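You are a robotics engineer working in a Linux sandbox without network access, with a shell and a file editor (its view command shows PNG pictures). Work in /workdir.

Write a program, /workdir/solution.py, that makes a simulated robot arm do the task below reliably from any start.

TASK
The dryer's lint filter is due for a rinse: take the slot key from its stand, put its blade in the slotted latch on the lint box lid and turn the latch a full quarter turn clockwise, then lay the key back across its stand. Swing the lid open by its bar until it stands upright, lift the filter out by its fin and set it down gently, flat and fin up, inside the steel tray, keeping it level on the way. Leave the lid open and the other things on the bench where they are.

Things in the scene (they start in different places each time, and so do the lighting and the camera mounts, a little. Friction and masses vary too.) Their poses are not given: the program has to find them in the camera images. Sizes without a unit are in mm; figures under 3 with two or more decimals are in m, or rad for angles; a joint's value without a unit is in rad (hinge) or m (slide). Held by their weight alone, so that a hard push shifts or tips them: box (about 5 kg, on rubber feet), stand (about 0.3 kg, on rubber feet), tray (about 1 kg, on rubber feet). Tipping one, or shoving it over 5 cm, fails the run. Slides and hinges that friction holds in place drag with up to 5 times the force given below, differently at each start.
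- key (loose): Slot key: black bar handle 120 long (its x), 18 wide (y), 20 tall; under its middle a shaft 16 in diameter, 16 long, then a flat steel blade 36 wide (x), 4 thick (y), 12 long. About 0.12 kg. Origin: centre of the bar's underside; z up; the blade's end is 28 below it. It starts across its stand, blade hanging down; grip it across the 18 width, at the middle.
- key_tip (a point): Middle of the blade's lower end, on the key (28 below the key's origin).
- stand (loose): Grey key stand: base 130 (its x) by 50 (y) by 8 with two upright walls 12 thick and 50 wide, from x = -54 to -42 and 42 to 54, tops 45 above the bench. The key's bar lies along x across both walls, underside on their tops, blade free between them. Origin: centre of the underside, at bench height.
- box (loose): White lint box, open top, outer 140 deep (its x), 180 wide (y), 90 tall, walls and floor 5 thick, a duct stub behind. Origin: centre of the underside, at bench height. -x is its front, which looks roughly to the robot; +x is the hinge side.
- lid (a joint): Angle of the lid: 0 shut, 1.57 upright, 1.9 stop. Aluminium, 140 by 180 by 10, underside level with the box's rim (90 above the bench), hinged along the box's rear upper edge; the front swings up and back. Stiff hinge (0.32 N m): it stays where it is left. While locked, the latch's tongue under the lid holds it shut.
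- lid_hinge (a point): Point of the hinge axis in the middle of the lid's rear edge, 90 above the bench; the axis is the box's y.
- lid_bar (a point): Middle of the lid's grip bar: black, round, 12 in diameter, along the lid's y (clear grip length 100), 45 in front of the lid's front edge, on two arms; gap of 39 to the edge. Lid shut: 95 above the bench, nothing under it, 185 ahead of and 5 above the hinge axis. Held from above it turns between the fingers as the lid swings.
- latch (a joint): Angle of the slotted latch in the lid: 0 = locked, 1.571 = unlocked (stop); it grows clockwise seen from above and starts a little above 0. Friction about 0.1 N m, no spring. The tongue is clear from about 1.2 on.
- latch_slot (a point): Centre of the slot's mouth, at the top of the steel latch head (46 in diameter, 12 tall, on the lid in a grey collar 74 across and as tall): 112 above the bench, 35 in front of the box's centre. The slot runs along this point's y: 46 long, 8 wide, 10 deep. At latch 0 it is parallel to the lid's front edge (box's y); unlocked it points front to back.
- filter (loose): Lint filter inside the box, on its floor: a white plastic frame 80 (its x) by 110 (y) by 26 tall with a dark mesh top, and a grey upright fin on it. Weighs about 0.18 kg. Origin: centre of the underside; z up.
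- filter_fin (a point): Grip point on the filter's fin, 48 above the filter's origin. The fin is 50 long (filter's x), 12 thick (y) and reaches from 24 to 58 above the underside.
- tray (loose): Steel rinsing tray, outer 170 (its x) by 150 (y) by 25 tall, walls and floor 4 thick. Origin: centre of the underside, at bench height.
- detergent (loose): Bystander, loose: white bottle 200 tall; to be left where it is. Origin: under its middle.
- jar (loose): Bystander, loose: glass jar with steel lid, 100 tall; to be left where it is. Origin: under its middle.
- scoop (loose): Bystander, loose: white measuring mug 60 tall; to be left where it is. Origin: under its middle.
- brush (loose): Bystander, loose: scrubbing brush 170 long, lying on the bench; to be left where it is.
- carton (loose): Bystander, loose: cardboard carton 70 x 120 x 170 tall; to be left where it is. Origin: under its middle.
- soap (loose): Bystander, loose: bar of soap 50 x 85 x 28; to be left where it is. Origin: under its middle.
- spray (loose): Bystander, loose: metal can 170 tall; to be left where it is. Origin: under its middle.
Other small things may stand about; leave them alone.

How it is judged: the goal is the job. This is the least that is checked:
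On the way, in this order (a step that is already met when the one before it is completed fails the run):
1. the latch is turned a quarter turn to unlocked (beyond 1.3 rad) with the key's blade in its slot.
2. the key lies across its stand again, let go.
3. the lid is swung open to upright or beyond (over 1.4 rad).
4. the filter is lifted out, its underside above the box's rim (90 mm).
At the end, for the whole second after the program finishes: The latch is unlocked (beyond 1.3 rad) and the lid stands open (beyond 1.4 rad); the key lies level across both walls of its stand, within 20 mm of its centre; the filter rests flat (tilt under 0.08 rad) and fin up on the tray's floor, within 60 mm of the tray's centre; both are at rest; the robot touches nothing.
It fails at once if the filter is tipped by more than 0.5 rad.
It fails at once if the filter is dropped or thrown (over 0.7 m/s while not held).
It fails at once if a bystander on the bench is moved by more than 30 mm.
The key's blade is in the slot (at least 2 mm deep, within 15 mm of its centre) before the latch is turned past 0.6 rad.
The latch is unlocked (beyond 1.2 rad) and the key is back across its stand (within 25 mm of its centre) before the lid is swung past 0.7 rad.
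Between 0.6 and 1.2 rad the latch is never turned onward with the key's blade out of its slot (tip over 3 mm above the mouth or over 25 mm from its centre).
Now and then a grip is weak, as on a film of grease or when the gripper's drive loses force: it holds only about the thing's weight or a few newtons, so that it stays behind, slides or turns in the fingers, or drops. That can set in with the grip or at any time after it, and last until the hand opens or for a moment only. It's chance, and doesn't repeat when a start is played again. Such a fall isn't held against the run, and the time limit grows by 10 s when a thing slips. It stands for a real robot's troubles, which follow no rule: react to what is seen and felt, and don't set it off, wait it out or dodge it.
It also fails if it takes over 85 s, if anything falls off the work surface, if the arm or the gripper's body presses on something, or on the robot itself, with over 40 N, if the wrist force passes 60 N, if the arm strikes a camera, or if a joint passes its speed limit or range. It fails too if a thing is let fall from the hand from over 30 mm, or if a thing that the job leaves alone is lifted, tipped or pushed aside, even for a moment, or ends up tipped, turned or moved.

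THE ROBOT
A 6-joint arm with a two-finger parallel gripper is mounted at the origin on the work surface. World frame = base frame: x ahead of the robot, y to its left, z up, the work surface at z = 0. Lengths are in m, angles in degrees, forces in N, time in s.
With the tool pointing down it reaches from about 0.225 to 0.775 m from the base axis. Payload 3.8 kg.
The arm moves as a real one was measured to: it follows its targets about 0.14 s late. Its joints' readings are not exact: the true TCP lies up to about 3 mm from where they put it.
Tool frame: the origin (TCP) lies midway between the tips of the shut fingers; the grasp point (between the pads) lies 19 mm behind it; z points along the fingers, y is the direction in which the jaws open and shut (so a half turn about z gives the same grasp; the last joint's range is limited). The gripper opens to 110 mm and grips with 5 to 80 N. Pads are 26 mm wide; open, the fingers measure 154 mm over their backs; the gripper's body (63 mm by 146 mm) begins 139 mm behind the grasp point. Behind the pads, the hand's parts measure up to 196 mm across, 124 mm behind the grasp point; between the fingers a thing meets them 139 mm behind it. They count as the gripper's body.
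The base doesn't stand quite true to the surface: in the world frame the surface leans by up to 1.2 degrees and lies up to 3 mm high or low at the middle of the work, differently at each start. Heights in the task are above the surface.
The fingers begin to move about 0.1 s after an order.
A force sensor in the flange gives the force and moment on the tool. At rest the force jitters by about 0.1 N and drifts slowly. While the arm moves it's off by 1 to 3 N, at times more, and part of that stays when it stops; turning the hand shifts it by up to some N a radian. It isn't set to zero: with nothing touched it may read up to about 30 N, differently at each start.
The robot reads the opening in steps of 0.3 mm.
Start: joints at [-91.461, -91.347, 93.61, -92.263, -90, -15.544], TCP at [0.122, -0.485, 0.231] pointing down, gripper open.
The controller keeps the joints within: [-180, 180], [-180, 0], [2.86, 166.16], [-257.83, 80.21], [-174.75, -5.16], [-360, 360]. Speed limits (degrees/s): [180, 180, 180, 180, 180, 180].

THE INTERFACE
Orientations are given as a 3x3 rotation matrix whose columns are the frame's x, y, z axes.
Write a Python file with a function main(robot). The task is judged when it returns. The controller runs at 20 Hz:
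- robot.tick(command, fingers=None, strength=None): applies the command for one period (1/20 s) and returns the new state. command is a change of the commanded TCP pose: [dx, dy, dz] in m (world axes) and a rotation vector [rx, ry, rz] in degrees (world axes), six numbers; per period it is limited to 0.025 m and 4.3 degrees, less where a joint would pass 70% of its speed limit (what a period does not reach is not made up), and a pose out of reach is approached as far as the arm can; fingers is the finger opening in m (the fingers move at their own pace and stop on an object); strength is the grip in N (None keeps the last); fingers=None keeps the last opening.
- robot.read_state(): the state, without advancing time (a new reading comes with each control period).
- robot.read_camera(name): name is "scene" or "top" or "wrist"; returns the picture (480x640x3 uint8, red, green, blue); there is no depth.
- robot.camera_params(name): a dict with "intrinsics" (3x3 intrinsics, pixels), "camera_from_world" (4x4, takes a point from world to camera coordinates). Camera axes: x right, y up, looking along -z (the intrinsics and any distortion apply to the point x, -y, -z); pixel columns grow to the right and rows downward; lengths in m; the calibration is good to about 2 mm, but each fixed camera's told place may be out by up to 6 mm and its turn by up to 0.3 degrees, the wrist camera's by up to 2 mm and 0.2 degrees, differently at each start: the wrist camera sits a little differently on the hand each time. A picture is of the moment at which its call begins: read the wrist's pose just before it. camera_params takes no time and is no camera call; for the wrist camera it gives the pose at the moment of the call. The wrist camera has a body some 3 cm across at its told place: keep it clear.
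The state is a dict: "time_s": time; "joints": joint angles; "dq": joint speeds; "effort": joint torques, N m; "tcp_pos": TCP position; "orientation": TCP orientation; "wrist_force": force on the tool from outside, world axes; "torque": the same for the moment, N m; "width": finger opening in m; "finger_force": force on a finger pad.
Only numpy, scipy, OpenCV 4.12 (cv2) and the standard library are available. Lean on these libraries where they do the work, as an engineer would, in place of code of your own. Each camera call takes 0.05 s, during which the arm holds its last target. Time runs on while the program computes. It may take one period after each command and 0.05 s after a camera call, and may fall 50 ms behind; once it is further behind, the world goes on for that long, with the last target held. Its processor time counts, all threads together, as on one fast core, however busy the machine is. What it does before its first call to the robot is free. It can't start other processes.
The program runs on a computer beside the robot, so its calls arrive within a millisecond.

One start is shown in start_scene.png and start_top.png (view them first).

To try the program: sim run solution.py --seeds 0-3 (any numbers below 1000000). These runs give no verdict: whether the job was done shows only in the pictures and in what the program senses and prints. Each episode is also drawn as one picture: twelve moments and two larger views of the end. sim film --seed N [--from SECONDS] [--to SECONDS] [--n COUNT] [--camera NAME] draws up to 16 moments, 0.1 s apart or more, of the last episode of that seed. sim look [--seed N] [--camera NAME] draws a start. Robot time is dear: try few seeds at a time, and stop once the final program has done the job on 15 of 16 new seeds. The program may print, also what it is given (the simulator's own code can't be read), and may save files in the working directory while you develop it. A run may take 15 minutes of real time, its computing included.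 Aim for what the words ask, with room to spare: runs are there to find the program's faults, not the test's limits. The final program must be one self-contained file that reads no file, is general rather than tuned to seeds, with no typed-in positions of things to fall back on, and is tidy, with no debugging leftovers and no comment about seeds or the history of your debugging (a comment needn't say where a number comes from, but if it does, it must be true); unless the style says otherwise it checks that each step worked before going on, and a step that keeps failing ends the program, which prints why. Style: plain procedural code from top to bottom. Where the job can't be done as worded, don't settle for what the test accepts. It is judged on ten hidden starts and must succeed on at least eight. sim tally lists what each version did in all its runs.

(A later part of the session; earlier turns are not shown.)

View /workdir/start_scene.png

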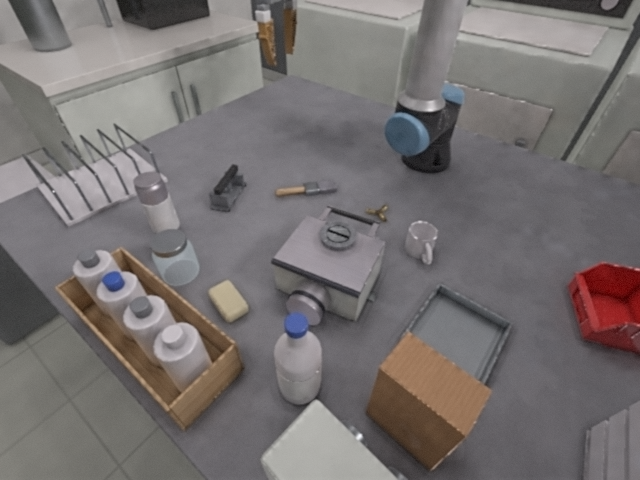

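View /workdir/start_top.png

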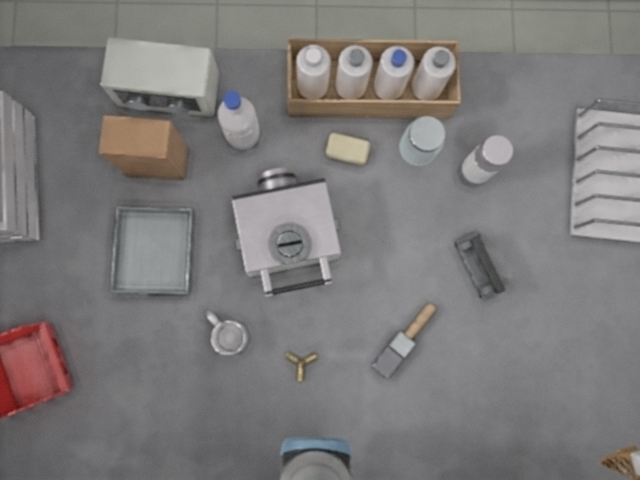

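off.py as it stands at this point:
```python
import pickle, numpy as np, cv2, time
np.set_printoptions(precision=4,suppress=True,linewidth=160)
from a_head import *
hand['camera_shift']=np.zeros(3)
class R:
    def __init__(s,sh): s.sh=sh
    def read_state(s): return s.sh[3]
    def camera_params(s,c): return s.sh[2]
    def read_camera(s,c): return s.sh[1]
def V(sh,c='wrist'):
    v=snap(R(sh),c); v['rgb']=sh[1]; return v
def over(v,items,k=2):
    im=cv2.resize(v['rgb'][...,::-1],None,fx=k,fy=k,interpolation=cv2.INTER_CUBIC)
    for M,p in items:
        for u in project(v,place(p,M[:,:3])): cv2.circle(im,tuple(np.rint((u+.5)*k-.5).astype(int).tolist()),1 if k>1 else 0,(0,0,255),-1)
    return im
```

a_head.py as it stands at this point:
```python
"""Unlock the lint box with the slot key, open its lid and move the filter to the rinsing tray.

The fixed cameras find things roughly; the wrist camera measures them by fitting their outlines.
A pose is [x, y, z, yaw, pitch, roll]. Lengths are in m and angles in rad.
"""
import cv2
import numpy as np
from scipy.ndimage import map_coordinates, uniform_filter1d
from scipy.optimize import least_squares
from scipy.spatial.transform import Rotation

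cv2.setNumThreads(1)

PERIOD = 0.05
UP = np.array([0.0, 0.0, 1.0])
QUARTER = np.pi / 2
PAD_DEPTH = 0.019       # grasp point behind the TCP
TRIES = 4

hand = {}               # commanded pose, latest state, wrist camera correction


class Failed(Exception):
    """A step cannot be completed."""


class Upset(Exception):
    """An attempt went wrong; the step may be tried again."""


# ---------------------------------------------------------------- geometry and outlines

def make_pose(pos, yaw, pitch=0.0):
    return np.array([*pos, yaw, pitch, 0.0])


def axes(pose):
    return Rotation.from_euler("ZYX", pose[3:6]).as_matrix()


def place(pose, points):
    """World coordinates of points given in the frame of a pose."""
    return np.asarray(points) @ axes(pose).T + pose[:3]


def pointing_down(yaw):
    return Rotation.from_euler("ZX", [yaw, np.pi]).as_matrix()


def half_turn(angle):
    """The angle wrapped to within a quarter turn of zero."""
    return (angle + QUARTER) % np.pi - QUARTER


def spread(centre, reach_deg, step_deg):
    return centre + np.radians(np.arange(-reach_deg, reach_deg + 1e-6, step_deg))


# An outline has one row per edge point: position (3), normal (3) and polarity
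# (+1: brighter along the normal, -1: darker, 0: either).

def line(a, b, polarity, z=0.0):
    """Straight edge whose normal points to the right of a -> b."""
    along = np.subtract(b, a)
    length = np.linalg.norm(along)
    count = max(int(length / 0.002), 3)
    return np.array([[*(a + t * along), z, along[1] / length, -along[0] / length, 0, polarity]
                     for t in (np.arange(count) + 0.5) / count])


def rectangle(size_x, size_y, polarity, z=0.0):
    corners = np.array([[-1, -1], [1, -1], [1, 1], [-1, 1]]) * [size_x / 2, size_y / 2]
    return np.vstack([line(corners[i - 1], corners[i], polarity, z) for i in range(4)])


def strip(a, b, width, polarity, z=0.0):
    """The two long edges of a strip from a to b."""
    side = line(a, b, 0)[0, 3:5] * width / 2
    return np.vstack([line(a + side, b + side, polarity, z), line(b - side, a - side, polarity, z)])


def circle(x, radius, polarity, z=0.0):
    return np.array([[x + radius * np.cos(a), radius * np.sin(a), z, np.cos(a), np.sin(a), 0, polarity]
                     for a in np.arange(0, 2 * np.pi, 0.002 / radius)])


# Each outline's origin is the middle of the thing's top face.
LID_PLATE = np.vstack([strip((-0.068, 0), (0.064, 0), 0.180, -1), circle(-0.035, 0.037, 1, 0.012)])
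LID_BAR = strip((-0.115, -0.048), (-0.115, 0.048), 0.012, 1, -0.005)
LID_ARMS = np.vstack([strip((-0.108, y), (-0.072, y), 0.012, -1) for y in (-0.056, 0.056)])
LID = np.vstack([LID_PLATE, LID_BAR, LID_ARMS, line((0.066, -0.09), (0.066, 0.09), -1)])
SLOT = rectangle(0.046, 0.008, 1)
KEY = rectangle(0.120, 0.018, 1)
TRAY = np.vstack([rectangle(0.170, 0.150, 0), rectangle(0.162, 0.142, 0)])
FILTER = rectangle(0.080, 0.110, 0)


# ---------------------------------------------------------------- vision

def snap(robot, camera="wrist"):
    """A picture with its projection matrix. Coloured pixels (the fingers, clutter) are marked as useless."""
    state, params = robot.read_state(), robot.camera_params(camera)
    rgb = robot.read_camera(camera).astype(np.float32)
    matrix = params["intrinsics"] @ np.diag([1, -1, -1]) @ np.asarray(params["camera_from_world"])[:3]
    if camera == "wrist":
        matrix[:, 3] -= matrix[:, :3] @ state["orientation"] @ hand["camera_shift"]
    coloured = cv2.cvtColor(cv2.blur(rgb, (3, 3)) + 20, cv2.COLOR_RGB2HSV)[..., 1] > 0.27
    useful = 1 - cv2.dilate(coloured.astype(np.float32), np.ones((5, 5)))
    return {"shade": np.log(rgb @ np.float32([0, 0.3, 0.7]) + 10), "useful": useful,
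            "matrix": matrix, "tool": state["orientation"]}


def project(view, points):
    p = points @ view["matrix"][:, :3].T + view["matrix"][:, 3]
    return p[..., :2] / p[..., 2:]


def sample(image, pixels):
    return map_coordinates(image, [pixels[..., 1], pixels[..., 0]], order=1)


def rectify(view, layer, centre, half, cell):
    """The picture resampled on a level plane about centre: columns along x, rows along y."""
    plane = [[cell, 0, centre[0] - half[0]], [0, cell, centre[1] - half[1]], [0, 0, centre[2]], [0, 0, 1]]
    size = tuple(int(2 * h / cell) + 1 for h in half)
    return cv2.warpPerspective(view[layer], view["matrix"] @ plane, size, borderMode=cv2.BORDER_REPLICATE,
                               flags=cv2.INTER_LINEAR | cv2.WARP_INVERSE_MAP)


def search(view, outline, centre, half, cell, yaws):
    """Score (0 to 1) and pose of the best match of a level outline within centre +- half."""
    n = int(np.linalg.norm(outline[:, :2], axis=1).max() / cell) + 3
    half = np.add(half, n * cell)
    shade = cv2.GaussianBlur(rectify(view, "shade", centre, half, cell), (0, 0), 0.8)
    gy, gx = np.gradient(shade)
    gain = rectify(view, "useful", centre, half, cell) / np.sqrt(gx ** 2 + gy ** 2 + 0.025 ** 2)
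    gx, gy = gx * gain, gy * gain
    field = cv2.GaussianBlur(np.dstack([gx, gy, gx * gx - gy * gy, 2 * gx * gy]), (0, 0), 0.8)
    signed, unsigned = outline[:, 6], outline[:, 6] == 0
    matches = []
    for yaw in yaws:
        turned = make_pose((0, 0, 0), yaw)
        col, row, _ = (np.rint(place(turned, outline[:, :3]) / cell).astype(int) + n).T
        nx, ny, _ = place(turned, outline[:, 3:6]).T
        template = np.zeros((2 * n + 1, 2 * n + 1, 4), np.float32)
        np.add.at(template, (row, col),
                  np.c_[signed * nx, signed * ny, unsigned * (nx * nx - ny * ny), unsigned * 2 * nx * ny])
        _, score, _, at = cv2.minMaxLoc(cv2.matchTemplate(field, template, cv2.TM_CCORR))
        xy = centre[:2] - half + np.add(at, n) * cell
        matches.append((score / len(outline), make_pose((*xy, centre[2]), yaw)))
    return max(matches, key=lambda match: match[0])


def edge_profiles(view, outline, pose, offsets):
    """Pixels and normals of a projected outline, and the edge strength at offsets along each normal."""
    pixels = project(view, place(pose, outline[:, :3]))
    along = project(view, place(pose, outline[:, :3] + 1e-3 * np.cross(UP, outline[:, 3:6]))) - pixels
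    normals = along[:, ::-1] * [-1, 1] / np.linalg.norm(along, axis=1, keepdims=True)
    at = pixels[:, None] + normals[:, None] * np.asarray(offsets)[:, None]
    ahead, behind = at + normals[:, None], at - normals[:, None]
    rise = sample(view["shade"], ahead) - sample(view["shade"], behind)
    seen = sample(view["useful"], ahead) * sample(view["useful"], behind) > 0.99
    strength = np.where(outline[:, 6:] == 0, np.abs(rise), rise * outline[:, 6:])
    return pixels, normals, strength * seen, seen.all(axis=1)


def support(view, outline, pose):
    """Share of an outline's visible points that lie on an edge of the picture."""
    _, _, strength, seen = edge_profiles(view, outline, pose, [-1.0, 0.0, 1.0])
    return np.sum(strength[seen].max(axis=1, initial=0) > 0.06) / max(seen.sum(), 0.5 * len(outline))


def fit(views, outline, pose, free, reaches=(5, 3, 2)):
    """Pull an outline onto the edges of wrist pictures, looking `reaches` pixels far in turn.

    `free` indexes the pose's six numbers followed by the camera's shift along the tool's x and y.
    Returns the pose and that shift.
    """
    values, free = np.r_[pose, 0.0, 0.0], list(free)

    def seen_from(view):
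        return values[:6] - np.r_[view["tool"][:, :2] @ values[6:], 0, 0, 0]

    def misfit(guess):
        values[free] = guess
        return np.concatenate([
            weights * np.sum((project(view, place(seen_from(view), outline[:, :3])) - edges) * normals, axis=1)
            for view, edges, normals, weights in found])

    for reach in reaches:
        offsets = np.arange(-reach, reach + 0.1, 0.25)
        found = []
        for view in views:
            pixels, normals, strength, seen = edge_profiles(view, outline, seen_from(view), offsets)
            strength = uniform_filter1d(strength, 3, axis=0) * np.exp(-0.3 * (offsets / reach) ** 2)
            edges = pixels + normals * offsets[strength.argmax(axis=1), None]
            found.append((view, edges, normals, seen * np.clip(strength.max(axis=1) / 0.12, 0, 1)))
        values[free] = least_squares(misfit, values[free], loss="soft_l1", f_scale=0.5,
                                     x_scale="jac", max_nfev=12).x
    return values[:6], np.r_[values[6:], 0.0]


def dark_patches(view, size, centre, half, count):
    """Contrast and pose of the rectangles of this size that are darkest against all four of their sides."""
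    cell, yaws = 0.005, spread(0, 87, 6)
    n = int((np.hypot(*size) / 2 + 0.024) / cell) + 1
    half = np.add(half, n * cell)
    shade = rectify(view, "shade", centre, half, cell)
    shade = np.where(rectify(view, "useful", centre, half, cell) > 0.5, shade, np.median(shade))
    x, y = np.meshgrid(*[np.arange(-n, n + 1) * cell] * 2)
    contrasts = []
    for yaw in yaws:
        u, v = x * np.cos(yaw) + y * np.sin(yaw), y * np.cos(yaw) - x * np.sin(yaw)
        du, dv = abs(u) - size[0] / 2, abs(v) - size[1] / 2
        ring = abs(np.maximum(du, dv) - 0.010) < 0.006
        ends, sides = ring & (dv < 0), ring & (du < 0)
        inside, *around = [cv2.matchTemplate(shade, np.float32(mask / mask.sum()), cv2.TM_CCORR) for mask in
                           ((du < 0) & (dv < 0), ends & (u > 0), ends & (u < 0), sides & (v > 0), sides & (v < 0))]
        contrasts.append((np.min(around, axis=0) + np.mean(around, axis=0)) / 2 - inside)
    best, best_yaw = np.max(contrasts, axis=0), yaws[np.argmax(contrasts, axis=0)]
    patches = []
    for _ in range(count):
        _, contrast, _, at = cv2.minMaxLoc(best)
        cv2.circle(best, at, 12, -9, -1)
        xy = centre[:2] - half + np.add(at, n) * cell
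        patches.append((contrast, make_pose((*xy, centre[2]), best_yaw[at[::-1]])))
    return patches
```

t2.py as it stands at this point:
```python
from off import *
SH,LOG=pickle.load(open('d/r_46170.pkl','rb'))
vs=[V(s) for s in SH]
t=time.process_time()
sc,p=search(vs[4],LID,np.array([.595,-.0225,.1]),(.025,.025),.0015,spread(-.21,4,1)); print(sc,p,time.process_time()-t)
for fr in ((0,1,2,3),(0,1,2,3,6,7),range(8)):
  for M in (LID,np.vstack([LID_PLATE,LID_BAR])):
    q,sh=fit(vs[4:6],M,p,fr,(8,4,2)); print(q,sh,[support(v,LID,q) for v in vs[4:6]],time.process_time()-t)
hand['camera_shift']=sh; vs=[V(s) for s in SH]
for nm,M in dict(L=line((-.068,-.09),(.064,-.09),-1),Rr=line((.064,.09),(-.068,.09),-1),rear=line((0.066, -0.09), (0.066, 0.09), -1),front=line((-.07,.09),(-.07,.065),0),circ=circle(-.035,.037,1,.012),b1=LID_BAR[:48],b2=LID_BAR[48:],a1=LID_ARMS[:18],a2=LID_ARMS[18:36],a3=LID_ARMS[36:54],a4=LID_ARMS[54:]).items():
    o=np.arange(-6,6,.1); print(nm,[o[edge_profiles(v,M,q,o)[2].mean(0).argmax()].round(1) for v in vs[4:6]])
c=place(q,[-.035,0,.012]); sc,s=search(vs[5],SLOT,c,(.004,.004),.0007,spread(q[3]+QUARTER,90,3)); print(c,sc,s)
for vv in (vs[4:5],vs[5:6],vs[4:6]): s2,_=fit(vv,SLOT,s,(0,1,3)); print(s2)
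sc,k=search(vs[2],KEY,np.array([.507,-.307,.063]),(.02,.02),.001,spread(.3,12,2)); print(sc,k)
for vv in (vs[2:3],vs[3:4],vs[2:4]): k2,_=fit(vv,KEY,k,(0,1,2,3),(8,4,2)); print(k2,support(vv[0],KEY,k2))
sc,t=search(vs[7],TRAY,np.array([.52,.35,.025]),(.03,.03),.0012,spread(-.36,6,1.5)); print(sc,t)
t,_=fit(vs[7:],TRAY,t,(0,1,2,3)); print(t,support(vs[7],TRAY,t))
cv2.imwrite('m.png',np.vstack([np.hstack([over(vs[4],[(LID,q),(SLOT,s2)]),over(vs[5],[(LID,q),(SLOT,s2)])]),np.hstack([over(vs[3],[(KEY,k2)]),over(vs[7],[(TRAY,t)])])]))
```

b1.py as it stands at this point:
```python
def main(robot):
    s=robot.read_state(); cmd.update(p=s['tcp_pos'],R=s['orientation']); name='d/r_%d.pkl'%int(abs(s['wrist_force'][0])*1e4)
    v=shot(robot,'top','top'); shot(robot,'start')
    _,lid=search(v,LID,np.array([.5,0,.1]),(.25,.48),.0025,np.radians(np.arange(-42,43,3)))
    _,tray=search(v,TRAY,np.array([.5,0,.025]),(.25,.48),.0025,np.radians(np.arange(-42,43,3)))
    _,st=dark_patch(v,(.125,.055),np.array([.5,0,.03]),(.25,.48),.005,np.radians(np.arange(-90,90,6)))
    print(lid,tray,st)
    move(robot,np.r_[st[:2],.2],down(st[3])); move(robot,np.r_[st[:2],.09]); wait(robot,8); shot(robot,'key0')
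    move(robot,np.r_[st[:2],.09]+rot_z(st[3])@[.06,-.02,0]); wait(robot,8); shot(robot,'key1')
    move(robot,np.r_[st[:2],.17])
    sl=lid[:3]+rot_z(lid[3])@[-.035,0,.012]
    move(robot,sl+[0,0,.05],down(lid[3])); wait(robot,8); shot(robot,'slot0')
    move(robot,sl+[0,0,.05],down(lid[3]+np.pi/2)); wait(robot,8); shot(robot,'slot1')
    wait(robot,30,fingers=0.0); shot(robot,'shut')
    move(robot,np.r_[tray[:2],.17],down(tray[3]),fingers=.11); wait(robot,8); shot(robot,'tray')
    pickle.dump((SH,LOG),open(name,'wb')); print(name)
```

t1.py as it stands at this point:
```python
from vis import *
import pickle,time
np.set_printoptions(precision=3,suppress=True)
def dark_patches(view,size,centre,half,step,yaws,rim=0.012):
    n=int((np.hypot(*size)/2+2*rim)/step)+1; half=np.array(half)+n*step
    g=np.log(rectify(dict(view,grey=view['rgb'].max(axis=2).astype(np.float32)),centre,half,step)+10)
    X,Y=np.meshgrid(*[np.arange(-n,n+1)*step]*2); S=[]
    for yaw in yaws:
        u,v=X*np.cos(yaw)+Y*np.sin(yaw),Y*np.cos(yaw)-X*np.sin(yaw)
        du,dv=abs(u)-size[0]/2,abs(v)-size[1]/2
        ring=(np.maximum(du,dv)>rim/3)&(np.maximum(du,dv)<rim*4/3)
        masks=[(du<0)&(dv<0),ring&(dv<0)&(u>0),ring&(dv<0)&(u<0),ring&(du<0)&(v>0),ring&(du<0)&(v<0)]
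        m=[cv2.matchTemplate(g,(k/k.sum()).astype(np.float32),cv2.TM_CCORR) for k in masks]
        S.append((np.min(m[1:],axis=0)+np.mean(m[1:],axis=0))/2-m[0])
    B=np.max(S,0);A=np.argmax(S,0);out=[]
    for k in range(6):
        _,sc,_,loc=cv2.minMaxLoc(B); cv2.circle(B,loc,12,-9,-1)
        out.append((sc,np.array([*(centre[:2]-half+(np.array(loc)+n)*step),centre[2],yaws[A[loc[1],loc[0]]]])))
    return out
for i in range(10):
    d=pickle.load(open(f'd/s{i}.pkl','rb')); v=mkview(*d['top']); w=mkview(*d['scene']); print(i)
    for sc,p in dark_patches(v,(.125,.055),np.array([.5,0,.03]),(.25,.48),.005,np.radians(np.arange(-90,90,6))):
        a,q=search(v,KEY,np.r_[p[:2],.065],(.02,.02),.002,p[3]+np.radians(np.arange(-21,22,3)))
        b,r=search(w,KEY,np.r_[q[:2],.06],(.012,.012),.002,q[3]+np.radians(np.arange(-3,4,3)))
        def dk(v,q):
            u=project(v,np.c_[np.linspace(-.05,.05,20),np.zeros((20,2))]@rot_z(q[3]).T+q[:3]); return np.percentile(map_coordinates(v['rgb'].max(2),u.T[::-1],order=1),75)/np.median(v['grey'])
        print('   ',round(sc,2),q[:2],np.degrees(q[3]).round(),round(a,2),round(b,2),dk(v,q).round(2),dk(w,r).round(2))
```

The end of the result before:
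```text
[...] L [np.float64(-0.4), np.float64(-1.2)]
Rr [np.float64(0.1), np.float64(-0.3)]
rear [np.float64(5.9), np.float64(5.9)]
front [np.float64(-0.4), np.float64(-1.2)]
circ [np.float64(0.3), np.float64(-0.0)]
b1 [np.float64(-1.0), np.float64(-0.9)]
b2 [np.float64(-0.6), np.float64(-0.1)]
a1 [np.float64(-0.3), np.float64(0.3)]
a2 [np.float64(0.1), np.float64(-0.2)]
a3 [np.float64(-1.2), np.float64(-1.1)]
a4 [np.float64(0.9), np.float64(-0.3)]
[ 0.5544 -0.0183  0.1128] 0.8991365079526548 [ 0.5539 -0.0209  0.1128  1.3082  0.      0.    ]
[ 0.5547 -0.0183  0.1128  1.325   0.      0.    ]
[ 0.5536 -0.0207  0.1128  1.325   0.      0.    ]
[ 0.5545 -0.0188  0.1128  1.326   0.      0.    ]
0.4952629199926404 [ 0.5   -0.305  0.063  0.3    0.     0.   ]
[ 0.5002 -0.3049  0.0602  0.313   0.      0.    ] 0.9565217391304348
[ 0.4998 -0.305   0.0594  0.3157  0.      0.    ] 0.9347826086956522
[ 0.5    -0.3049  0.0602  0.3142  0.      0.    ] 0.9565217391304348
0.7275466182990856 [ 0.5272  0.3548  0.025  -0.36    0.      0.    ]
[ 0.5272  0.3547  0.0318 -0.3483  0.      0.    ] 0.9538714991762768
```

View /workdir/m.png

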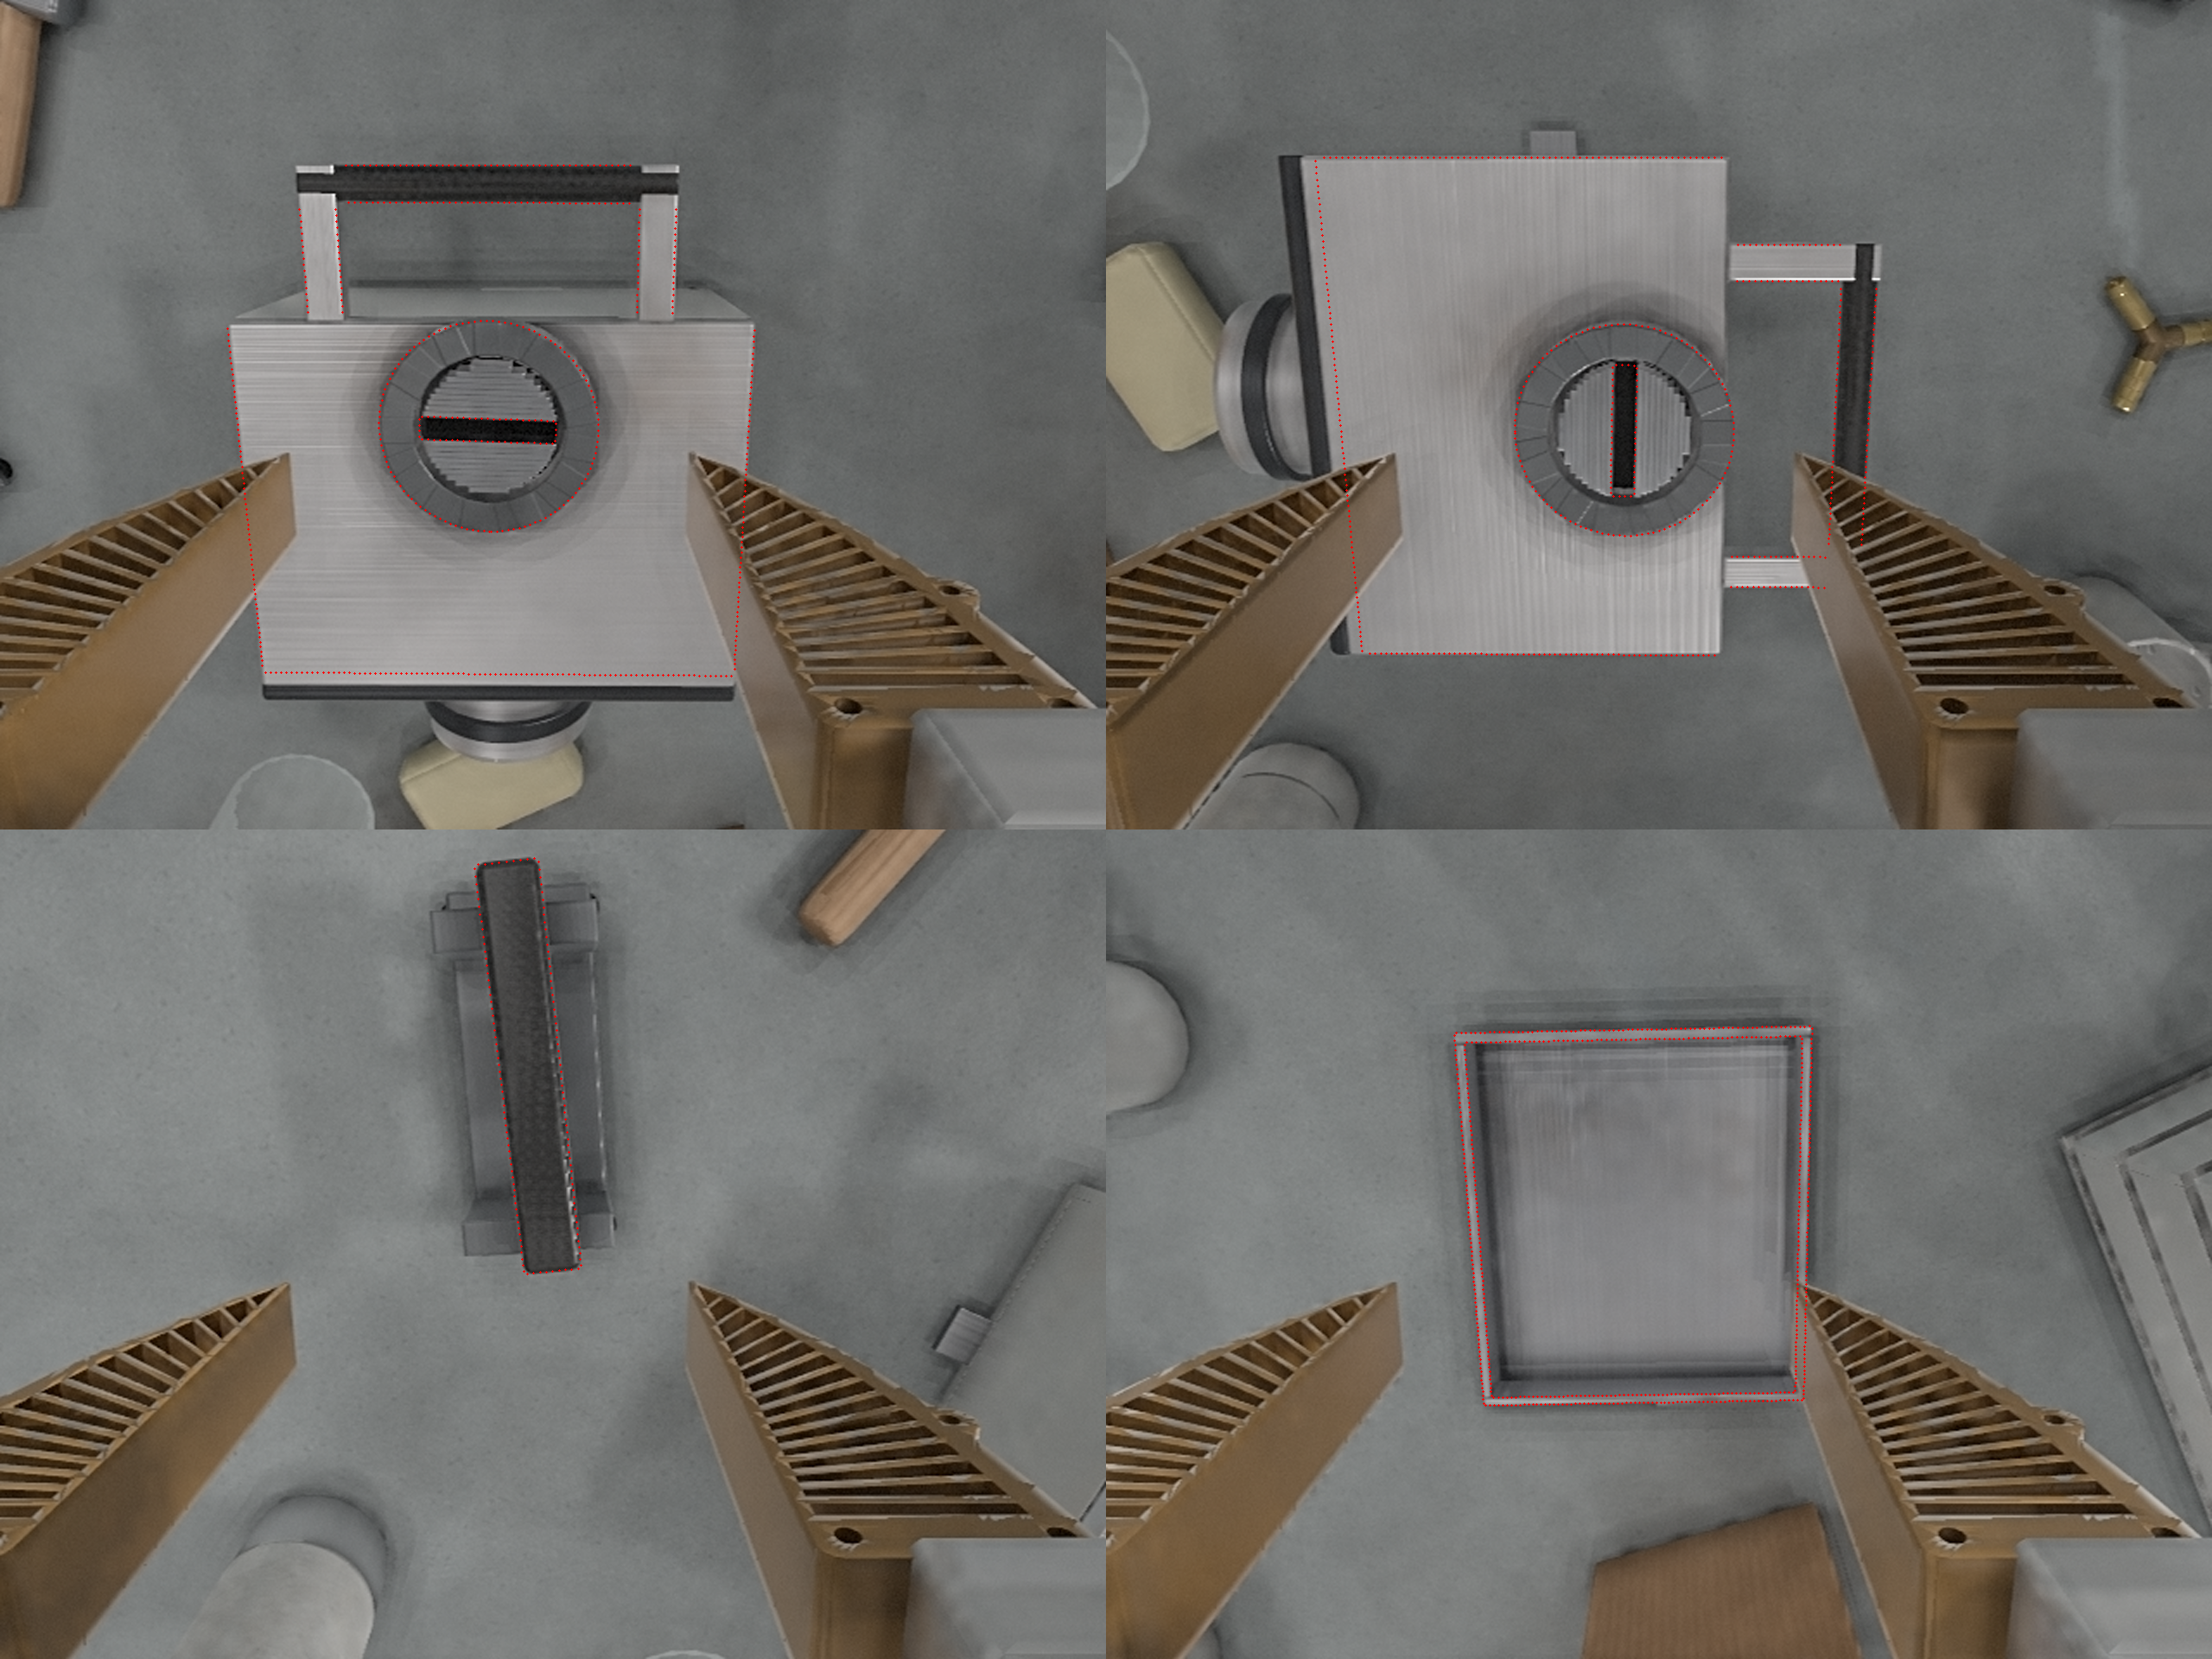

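```bash
cd /workdir; python3 - <<'E'
s=open('a_head.py').read()
s=s.replace("LID_PLATE = np.vstack([strip((-0.068, 0), (0.064, 0), 0.180, -1), circle(-0.035, 0.037, 1, 0.012)])",
"LID_PLATE = np.vstack([strip((-0.068, 0), (0.068, 0), 0.180, -1), line((0.070, -0.088), (0.070, 0.088), -1),\n                       circle(-0.035, 0.037, 1, 0.012)])")
s=s.replace(", LID_ARMS, line((0.066, -0.09), (0.066, 0.09), -1)])",", LID_ARMS])")
open('a_head.py','w').write(s)
E
sed -i 's/(0.066, -0.09), (0.066, 0.09)/(0.07, -0.09), (0.07, 0.09)/' t2.py; python3 t2.py
cat > b_mot.py <<'E'

# ---------------------------------------------------------------- motion

def tick(robot, pos=None, rot=None, **fingers):
    """Command an absolute TCP pose for one period; raises Upset if a held thing has left the fingers."""
    pos = hand["pos"] if pos is None else np.array(pos)
    rot = hand["rot"] if rot is None else rot
    turn = Rotation.from_matrix(rot @ hand["rot"].T).as_rotvec(degrees=True)
    state = robot.tick(np.r_[pos - hand["pos"], turn], **fingers)
    hand.update(pos=pos, rot=rot)
    if state["width"] < 0.5 * hand["held_width"]:
        hand["held_width"] = 0.0
        raise Upset("it slipped out of the fingers")
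    return state


def pause(robot, seconds):
    for _ in range(round(seconds / PERIOD)):
        state = tick(robot)
    return state


def tool_force(state):
    return state["orientation"].T @ state["wrist_force"]


def halt(robot):
    """Take back the part of the commanded motion that the lagging arm has not made yet."""
    target = robot.read_state()["tcp_pos"]
    for pos in np.linspace(hand["pos"], target, int(np.linalg.norm(target - hand["pos"]) / 0.02) + 2)[1:]:
        tick(robot, pos)


def move(robot, pos, rot=None, speed=0.42, accel=1.5, force_limit=22.0):
    """Smooth straight move; raises Upset if the hand runs into something."""
    start, start_rot = hand["pos"], hand["rot"]
    turn = np.zeros(3) if rot is None else Rotation.from_matrix(rot @ start_rot.T).as_rotvec()
    distance = np.linalg.norm(pos - start)
    base_turn = np.arctan2(pos[1], pos[0]) - np.arctan2(start[1], start[0])
    duration = max(1.5 * distance / speed, np.sqrt(6 * distance / accel), 1.5 * np.linalg.norm(turn) / 1.42,
                   1.5 * abs(turn[2] - base_turn) / 1.85, np.sqrt(0.5 * np.linalg.norm(turn)), PERIOD)
    count = int(np.ceil(duration / PERIOD))
    idle = tool_force(robot.read_state())
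    for t in np.arange(1, count + 1) / count:
        share = t * t * (3 - 2 * t)
        state = tick(robot, start + share * (pos - start), Rotation.from_rotvec(share * turn).as_matrix() @ start_rot)
        if np.linalg.norm(tool_force(state) - idle) > force_limit:
            halt(robot)
            raise Upset("the hand met an obstacle")


def at_height(pos, z):
    return np.array([pos[0], pos[1], z])


def look_from(robot, pos, yaw):
    move(robot, pos, pointing_down(yaw))
    pause(robot, 0.35)
    return snap(robot)


def lower_until_contact(robot, lowest, force=3.0, speed=0.012):
    """Creep down until the wrist feels support; returns the TCP's height there, or None if it felt none."""
    pause(robot, 0.2)
    idle = np.mean([tick(robot)["wrist_force"][2] for _ in range(2)])
    while True:
        state = tick(robot, hand["pos"] - speed * PERIOD * UP)
        touching = state["wrist_force"][2] - idle > force
        if touching or hand["pos"][2] < lowest:
            halt(robot)
            return state["tcp_pos"][2] if touching else None


def grip(robot, width, strength):
    """Close on a thing of known width; raises Upset if the fingers stop anywhere else."""
    pause(robot, 0.1)
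    tick(robot, fingers=0.0, strength=strength)
    found = pause(robot, 0.5)["width"]
    if abs(found - width) > 0.004:
        raise Upset(f"the fingers stopped at {found * 1000:.1f} mm, not {width * 1000:.0f} mm")
    hand["held_width"] = found


def release(robot, opening):
    hand["held_width"] = 0.0
    tick(robot, fingers=opening)
    pause(robot, 0.35)

E
cat > c_task.py <<'E'

def survey(robot):
    top, scene = snap(robot, "top"), snap(robot, "scene")
    bench, half = np.array([0.5, 0.0, 0.0]), (0.25, 0.48)
    _, lid = search(top, LID, bench + 0.100 * UP, half, 0.0025, spread(0, 42, 3))
    _, tray = search(top, TRAY, bench + 0.025 * UP, half, 0.0025, spread(0, 88.5, 3))
    keys = []
    for contrast, patch in dark_patches(top, (0.125, 0.055), bench + 0.03 * UP, half, 8):
        above, key = search(top, KEY, at_height(patch, 0.063), (0.02, 0.02), 0.002, spread(patch[3], 21, 3))
        aside, same = search(scene, KEY, at_height(key, 0.060), (0.012, 0.012), 0.002, spread(key[3], 3, 3))
        spine = np.outer(np.linspace(-0.05, 0.05, 20), [1, 0, 0])
        darkness = sum(np.median(view["shade"][::8, ::8]) - np.percentile(sample(view["shade"], project(view, place(pose, spine))), 75)
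                       for view, pose in ((top, key), (scene, same)))
        keys.append((2 * contrast + above + aside + darkness, key))
    keys.sort(key=lambda k:-k[0])
    return lid, tray, keys

def main(robot):
    state = robot.read_state()
    hand.update(pos=state["tcp_pos"], rot=state["orientation"], camera_shift=np.zeros(3), held_width=0.0)
    lid, tray, keys = survey(robot)
    key=keys[0][1]
    over = place(lid, [-0.035, 0, 0.07])
    views=[look_from(robot, over, lid[3]+QUARTER), look_from(robot, over, lid[3])]
    sc,lid=search(views[1],LID,lid[:3],(.025,.025),.0015,spread(lid[3],4,1))
    lid,sh=fit(views,LID,lid,(0,1,2,3,6,7),(8,4)); lid,sh=fit(views,LID,lid,range(8),(6,3,2)); hand['camera_shift']=sh
    slot=place(lid,[-.035,0,.012])
    sc,s=search(views[0],SLOT,slot,(.005,.005),.0007,spread(lid[3]+QUARTER/2,60,3)); s,_=fit(views[:1],SLOT,s,(0,1,3))
    print(lid,sh,s)
    v=look_from(robot,at_height(place(key,[.04,-.02,0]),.17),key[3])
    sc,key=search(v,KEY,key[:3],(.025,.025),.001,spread(key[3],12,2))
    tick(robot,fingers=.06)
    w=look_from(robot,place(key,[.045,-.02,.03]),key[3])
    key,_=fit([v,w],KEY,key,(0,1,2,3),(8,4,2)); print(sc,key)
    move(robot,place(key,[0,0,.015]),pointing_down(key[3]))
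    g=place(key,[0,0,-.027])
    move(robot,g); grip(robot,.018,60); snap(robot)
    move(robot,at_height(g,slot[2]+.045)); snap(robot)
    move(robot,slot+.045*UP,pointing_down(s[3])); move(robot,slot+.024*UP); snap(robot)
    z=lower_until_contact(robot,slot[2]+.002); print('depth',slot[2]+.019-z)
    move(robot,at_height(slot,z+.002)); snap(robot)
    s0=pause(robot,.3); yaw=s[3]
    while yaw>lid[3]-.3:
        yaw-=np.radians(2.5 if yaw>lid[3]+.0 else .5)
        st=tick(robot,rot=pointing_down(yaw)); tq=st['torque']-s0['torque']
        print(np.degrees(np.arctan2(st['orientation'][1,0],st['orientation'][0,0])-lid[3]).round(1),tq,st['wrist_force']-s0['wrist_force'],st['width'],st['finger_force'])
        if tq[2]>.9: break
    move(robot,hand['pos'],pointing_down(lid[3])); pause(robot,.15)
    move(robot,slot+.045*UP); look_from(robot,place(lid,[-.035,np.sign(g[1])*.04,.057]),lid[3])
    move(robot,at_height(g,slot[2]+.045),pointing_down(key[3])); move(robot,g+.006*UP); snap(robot)
    z=lower_until_contact(robot,g[2]-.008); print('lay',z-g[2]); release(robot,.036)
    look_from(robot,at_height(g,.14),key[3])
    hinge=place(lid,[.07,0,-.01]); A=axes(lid)
    bar=lambda a: hinge+A@Rotation.from_euler('y',a).apply([-.185,0,.005])
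    move(robot,at_height(bar(0),.14),pointing_down(lid[3]+QUARTER))
    move(robot,bar(0)-PAD_DEPTH*UP); s0=pause(robot,.2); grip(robot,.012,30)
    for t in np.linspace(0,1,90):
        a=1.64*t*t*(3-2*t); st=tick(robot,bar(a)-PAD_DEPTH*UP); f=st['wrist_force']-s0['wrist_force']
        if int(t*89+.5)%4==0: print(round(a,2),Rotation.from_euler('y',-a).apply(A.T@f),st['width'])
        if np.linalg.norm(f)>40: break
    pause(robot,.2); snap(robot); release(robot,.04); move(robot,hand['pos']+.04*UP); tick(robot,fingers=.11)
    look_from(robot,at_height(place(lid,[0,0,0]),hand['pos'][2]),lid[3])
    look_from(robot,place(lid,[0,-.02,.04]),lid[3]); snap(robot,'scene')
E
cat > wrap.py <<'E'

import pickle as _pk, traceback as _tb
np.set_printoptions(precision=4,suppress=True,linewidth=160)
_main=main
class _P:
    def __init__(s,r): s.r=r; s.SH=[]; s.LOG=[]
    def read_state(s): return s.r.read_state()
    def camera_params(s,c): return s.r.camera_params(c)
    def read_camera(s,c):
        st,p=s.r.read_state(),s.r.camera_params(c); im=s.r.read_camera(c)
        import sys; f=sys._getframe(2); s.SH.append((c+':'+f.f_code.co_name+'<'+f.f_back.f_code.co_name,im,p,st)); return im
    def tick(s,c,**k):
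        st=s.r.tick(c,**k); s.LOG.append(dict(st,cmd=np.array(c),k=k,cp=hand['pos']+c[:3])); return st
def main(robot):
    p=_P(robot); name='d/r_%d.pkl'%int(abs(robot.read_state()['wrist_force'][0])*1e4)
    try: _main(p)
    except Exception: _tb.print_exc(file=__import__('sys').stdout)
    finally:
        _pk.dump((p.SH,p.LOG),open(name,'wb')); print(name)
E
cat a_head.py b_mot.py c_task.py > sol0.py; cat sol0.py wrap.py > dev.py
cat > t3.py <<'E'
from sol0 import *
import pickle,time
np.set_printoptions(precision=3,suppress=True,linewidth=160)
class R:
    def __init__(s,d): s.d=d
    def read_state(s): return s.d['s']
    def camera_params(s,c): return s.d[c][1]
    def read_camera(s,c): return s.d[c][0]
for i in range(10):
    t=time.process_time(); l,tr,k=survey(R(pickle.load(open(f'd/s{i}.pkl','rb')))); print(i,l[[0,1,3]],tr[[0,1,3]],k[0][1][[0,1,3]],np.array([a[0] for a in k[:3]]),round(time.process_time()-t,2))
E
python3 t3.py
```

```text
0.6452392698036898 [ 0.5895 -0.0265  0.1    -0.21    0.      0.    ] 0.04936369000000007
[ 0.5899 -0.0246  0.1026 -0.2113  0.      0.    ] [0. 0. 0.] [np.float64(0.6536796536796536), np.float64(0.924892703862661)] 0.08213099000000001
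[ 0.59   -0.0245  0.1023 -0.2129  0.      0.    ] [0. 0. 0.] [np.float64(0.6442516268980477), np.float64(0.9290322580645162)] 0.11177443000000009
[ 0.5887 -0.0254  0.1016 -0.2123  0.      0.    ] [-0.0017 -0.001   0.    ] [np.float64(0.7331887201735358), np.float64(0.5769230769230769)] 0.14875634999999998
[ 0.5887 -0.0253  0.1014 -0.2115  0.      0.    ] [-0.0017 -0.001   0.    ] [np.float64(0.7331887201735358), np.float64(0.5512820512820513)] 0.1800244500000001
[ 0.5889 -0.0254  0.1015 -0.2114  0.0045  0.0049] [-0.0016 -0.001   0.    ] [np.float64(0.7418655097613883), np.float64(0.6047008547008547)] 0.22021844999999995
[ 0.5888 -0.0255  0.1014 -0.21    0.0034  0.006 ] [-0.0017 -0.001   0.    ] [np.float64(0.7505422993492408), np.float64(0.5662393162393162)] 0.25605516000000006
L [np.float64(-1.0), np.float64(-1.9)]
Rr [np.float64(-0.3), np.float64(-0.2)]
rear [np.float64(0.1), np.float64(0.2)]
front [np.float64(-0.5), np.float64(-1.1)]
circ [np.float64(0.2), np.float64(-0.2)]
b1 [np.float64(-0.9), np.float64(-1.0)]
b2 [np.float64(-0.6), np.float64(0.1)]
a1 [np.float64(-0.3), np.float64(-0.3)]
a2 [np.float64(-0.0), np.float64(0.2)]
a3 [np.float64(-0.9), np.float64(-1.6)]
a4 [np.float64(0.6), np.float64(0.2)]
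[ 0.5546 -0.0183  0.1135] 0.8880793253580729 [ 0.5541 -0.0209  0.1135  1.3084  0.      0.    ]
[ 0.5548 -0.0185  0.1135  1.3251  0.      0.    ]
[ 0.5538 -0.0206  0.1135  1.3246  0.      0.    ]
[ 0.5545 -0.0191  0.1135  1.3262  0.      0.    ]
0.4887894340183424 [ 0.488 -0.288  0.063  0.3    0.     0.   ]
[ 0.4928 -0.291   0.0465  0.3462  0.      0.    ] 0.7101449275362319
[ 0.4816 -0.2919  0.0888  0.2953  0.      0.    ] 0.5086206896551724
[ 0.493  -0.2891  0.0441  0.3049  0.      0.    ] 0.7536231884057971
0.7268110563517384 [ 0.5272  0.3548  0.025  -0.36    0.      0.    ]
[ 0.5275  0.3545  0.0317 -0.3482  0.      0.    ] 0.9522240527182867
0 [ 0.593 -0.022 -0.209] [ 0.52  0.35 -0.34] [ 0.505 -0.309  0.367] [2.895 1.608 1.148] 1.38
1 [0.573 0.052 0.209] [0.478 0.33  0.026] [ 0.496 -0.357  0.   ] [3.067 1.727 1.612] 1.42
2 [ 0.573 -0.022 -0.209] [ 0.518  0.333 -0.236] [ 0.487 -0.321 -0.524] [2.534 1.878 1.789] 1.42
3 [ 0.557 -0.027  0.052] [ 0.46   0.315 -0.026] [ 0.52  -0.354 -0.419] [3.071 1.837 1.623] 1.4
4 [ 0.6    0.005 -0.209] [0.51  0.32  0.026] [ 0.531 -0.32  -0.314] [3.311 1.842 1.237] 1.38
5 [ 0.6   -0.012  0.   ] [ 0.478  0.343 -0.288] [ 0.488 -0.332  0.262] [2.942 2.377 2.268] 1.36
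6 [ 0.583 -0.017 -0.052] [ 0.52  -0.352  0.236] [ 0.541  0.337 -0.262] [2.583 2.244 1.942] 1.44
7 [ 0.588  0.037 -0.105] [ 0.49   0.34  -0.183] [ 0.528 -0.337  0.471] [3.011 1.752 1.695] 1.41
8 [0.57  0.045 0.105] [ 0.463 -0.332 -0.183] [ 0.526  0.32  -0.157] [2.64  1.856 1.175] 1.43
9 [ 0.605 -0.017  0.105] [ 0.463 -0.332 -0.288] [0.527 0.36  0.471] [3.012 2.016 1.766] 1.4
```

```bash
cd /workdir; python3 - <<'E'
s=open('a_head.py').read()
s=s.replace('''def line(a, b, polarity, z=0.0):''','''def line(a, b, polarity, z=0.0, spacing=0.002):''').replace("int(length / 0.002)","int(length / spacing)")
s=s.replace('''def strip(a, b, width, polarity, z=0.0):''','''def strip(a, b, width, polarity, z=0.0, spacing=0.002):''')
s=s.replace("[line(a + side, b + side, polarity, z), line(b - side, a - side, polarity, z)]","[line(a + side, b + side, polarity, z, spacing), line(b - side, a - side, polarity, z, spacing)]")
s=s.replace("KEY = rectangle(0.120, 0.018, 1)","""KEY = np.vstack([strip((-0.058, 0), (0.058, 0), 0.018, 1), strip((0, -0.007), (0, 0.007), 0.120, 1, spacing=0.0005)])
STAND = np.vstack([strip((-0.035, 0), (0.040, 0), 0.050, 1, -0.037),
                   *[strip((0.042 * s, 0), (0.054 * s, 0), 0.050, 1, spacing=0.001) for s in (-1, 1)],
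                   *[strip((0, 0.014 * s), (0, 0.024 * s), gap, 0, spacing=0.001)
                     for s in (-1, 1) for gap in (0.084, 0.108)]])""")
s=s.replace('''    n = int(np.linalg.norm(outline[:, :2], axis=1).max() / cell) + 3
''','''    eye = -np.linalg.solve(view["matrix"][:, :3], view["matrix"][:, 3]) - centre
    turned = [make_pose((0, 0, 0), yaw) for yaw in yaws]
    rays = np.array([place(pose, outline[:, :3]) for pose in turned]) - eye
    cells = np.rint((eye - rays * eye[2] / rays[..., 2:])[..., :2] / cell).astype(int)
    n = np.abs(cells).max() + 2
''')
s=s.replace('''    for yaw in yaws:
        turned = make_pose((0, 0, 0), yaw)
        col, row, _ = (np.rint(place(turned, outline[:, :3]) / cell).astype(int) + n).T
        nx, ny, _ = place(turned, outline[:, 3:6]).T
''','''    for pose, (col, row) in zip(turned, cells.transpose(0, 2, 1) + n):
        nx, ny, _ = place(pose, outline[:, 3:6]).T
''').replace("make_pose((*xy, centre[2]), yaw)))\n    return max","make_pose((*xy, centre[2]), pose[3])))\n    return max")
open('a_head.py','w').write(s)
s=open('c_task.py').read()
a=s.index("    sc,key=search(v,KEY"); b=s.index("    move(robot,place(key,[0,0,.015])")
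s=s[:a]+'''    sc,st=search(v,STAND,key[:3]-.018*UP,(.025,.025),.001,spread(key[3],12,2)); print(sc,st)
    tick(robot,fingers=.06)
    w=look_from(robot,place(st,[.055,-.02,.055]),st[3])
    sc,st=search(w,STAND,st[:3],(.01,.01),.001,spread(st[3],4,1))
    st,_=fit([v,w],STAND,st,(0,1,2,3)); print(sc,st)
    sc,key=search(w,KEY,st[:3]+.018*UP,(.015,.01),.001,spread(st[3],8,1))
    key,_=fit([v,w],KEY,key,(0,1,2,3),(6,4,2)); print(sc,key,support(w,KEY,key))
    if support(w,KEY,key)<.8: return
'''+s[b:]
open('c_task.py','w').write(s)
E
cat > t2.py <<'E'
from off import *
SH,LOG=pickle.load(open('d/r_46170.pkl','rb'))
for s in SH[2:4]:
    v=V(s); sc,st=search(v,STAND,np.array([.507,-.307,.045]),(.025,.025),.001,spread(.3,12,2)); st,_=fit([v],STAND,st,(0,1,2,3)); print(sc,st,support(v,STAND,st))
    sc,k=search(v,KEY,st[:3]+.018*UP,(.025,.025),.001,spread(st[3],8,1)); k,_=fit([v],KEY,k,(0,1,2,3)); print(sc,k,support(v,KEY,k))
E
python3 t2.py
```

```text
0.5311571756998698 [ 0.5068 -0.3078  0.0438  0.2739  0.      0.    ] 0.8686868686868687
0.5907249007114145 [ 0.5021 -0.3055  0.0614  0.3132  0.      0.    ] 0.9709302325581395
0.4796254707105232 [ 0.5067 -0.3078  0.0441  0.2747  0.      0.    ] 0.8686868686868687
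0.7497386488803598 [ 0.5021 -0.3056  0.0609  0.3163  0.      0.    ] 0.936046511627907
```

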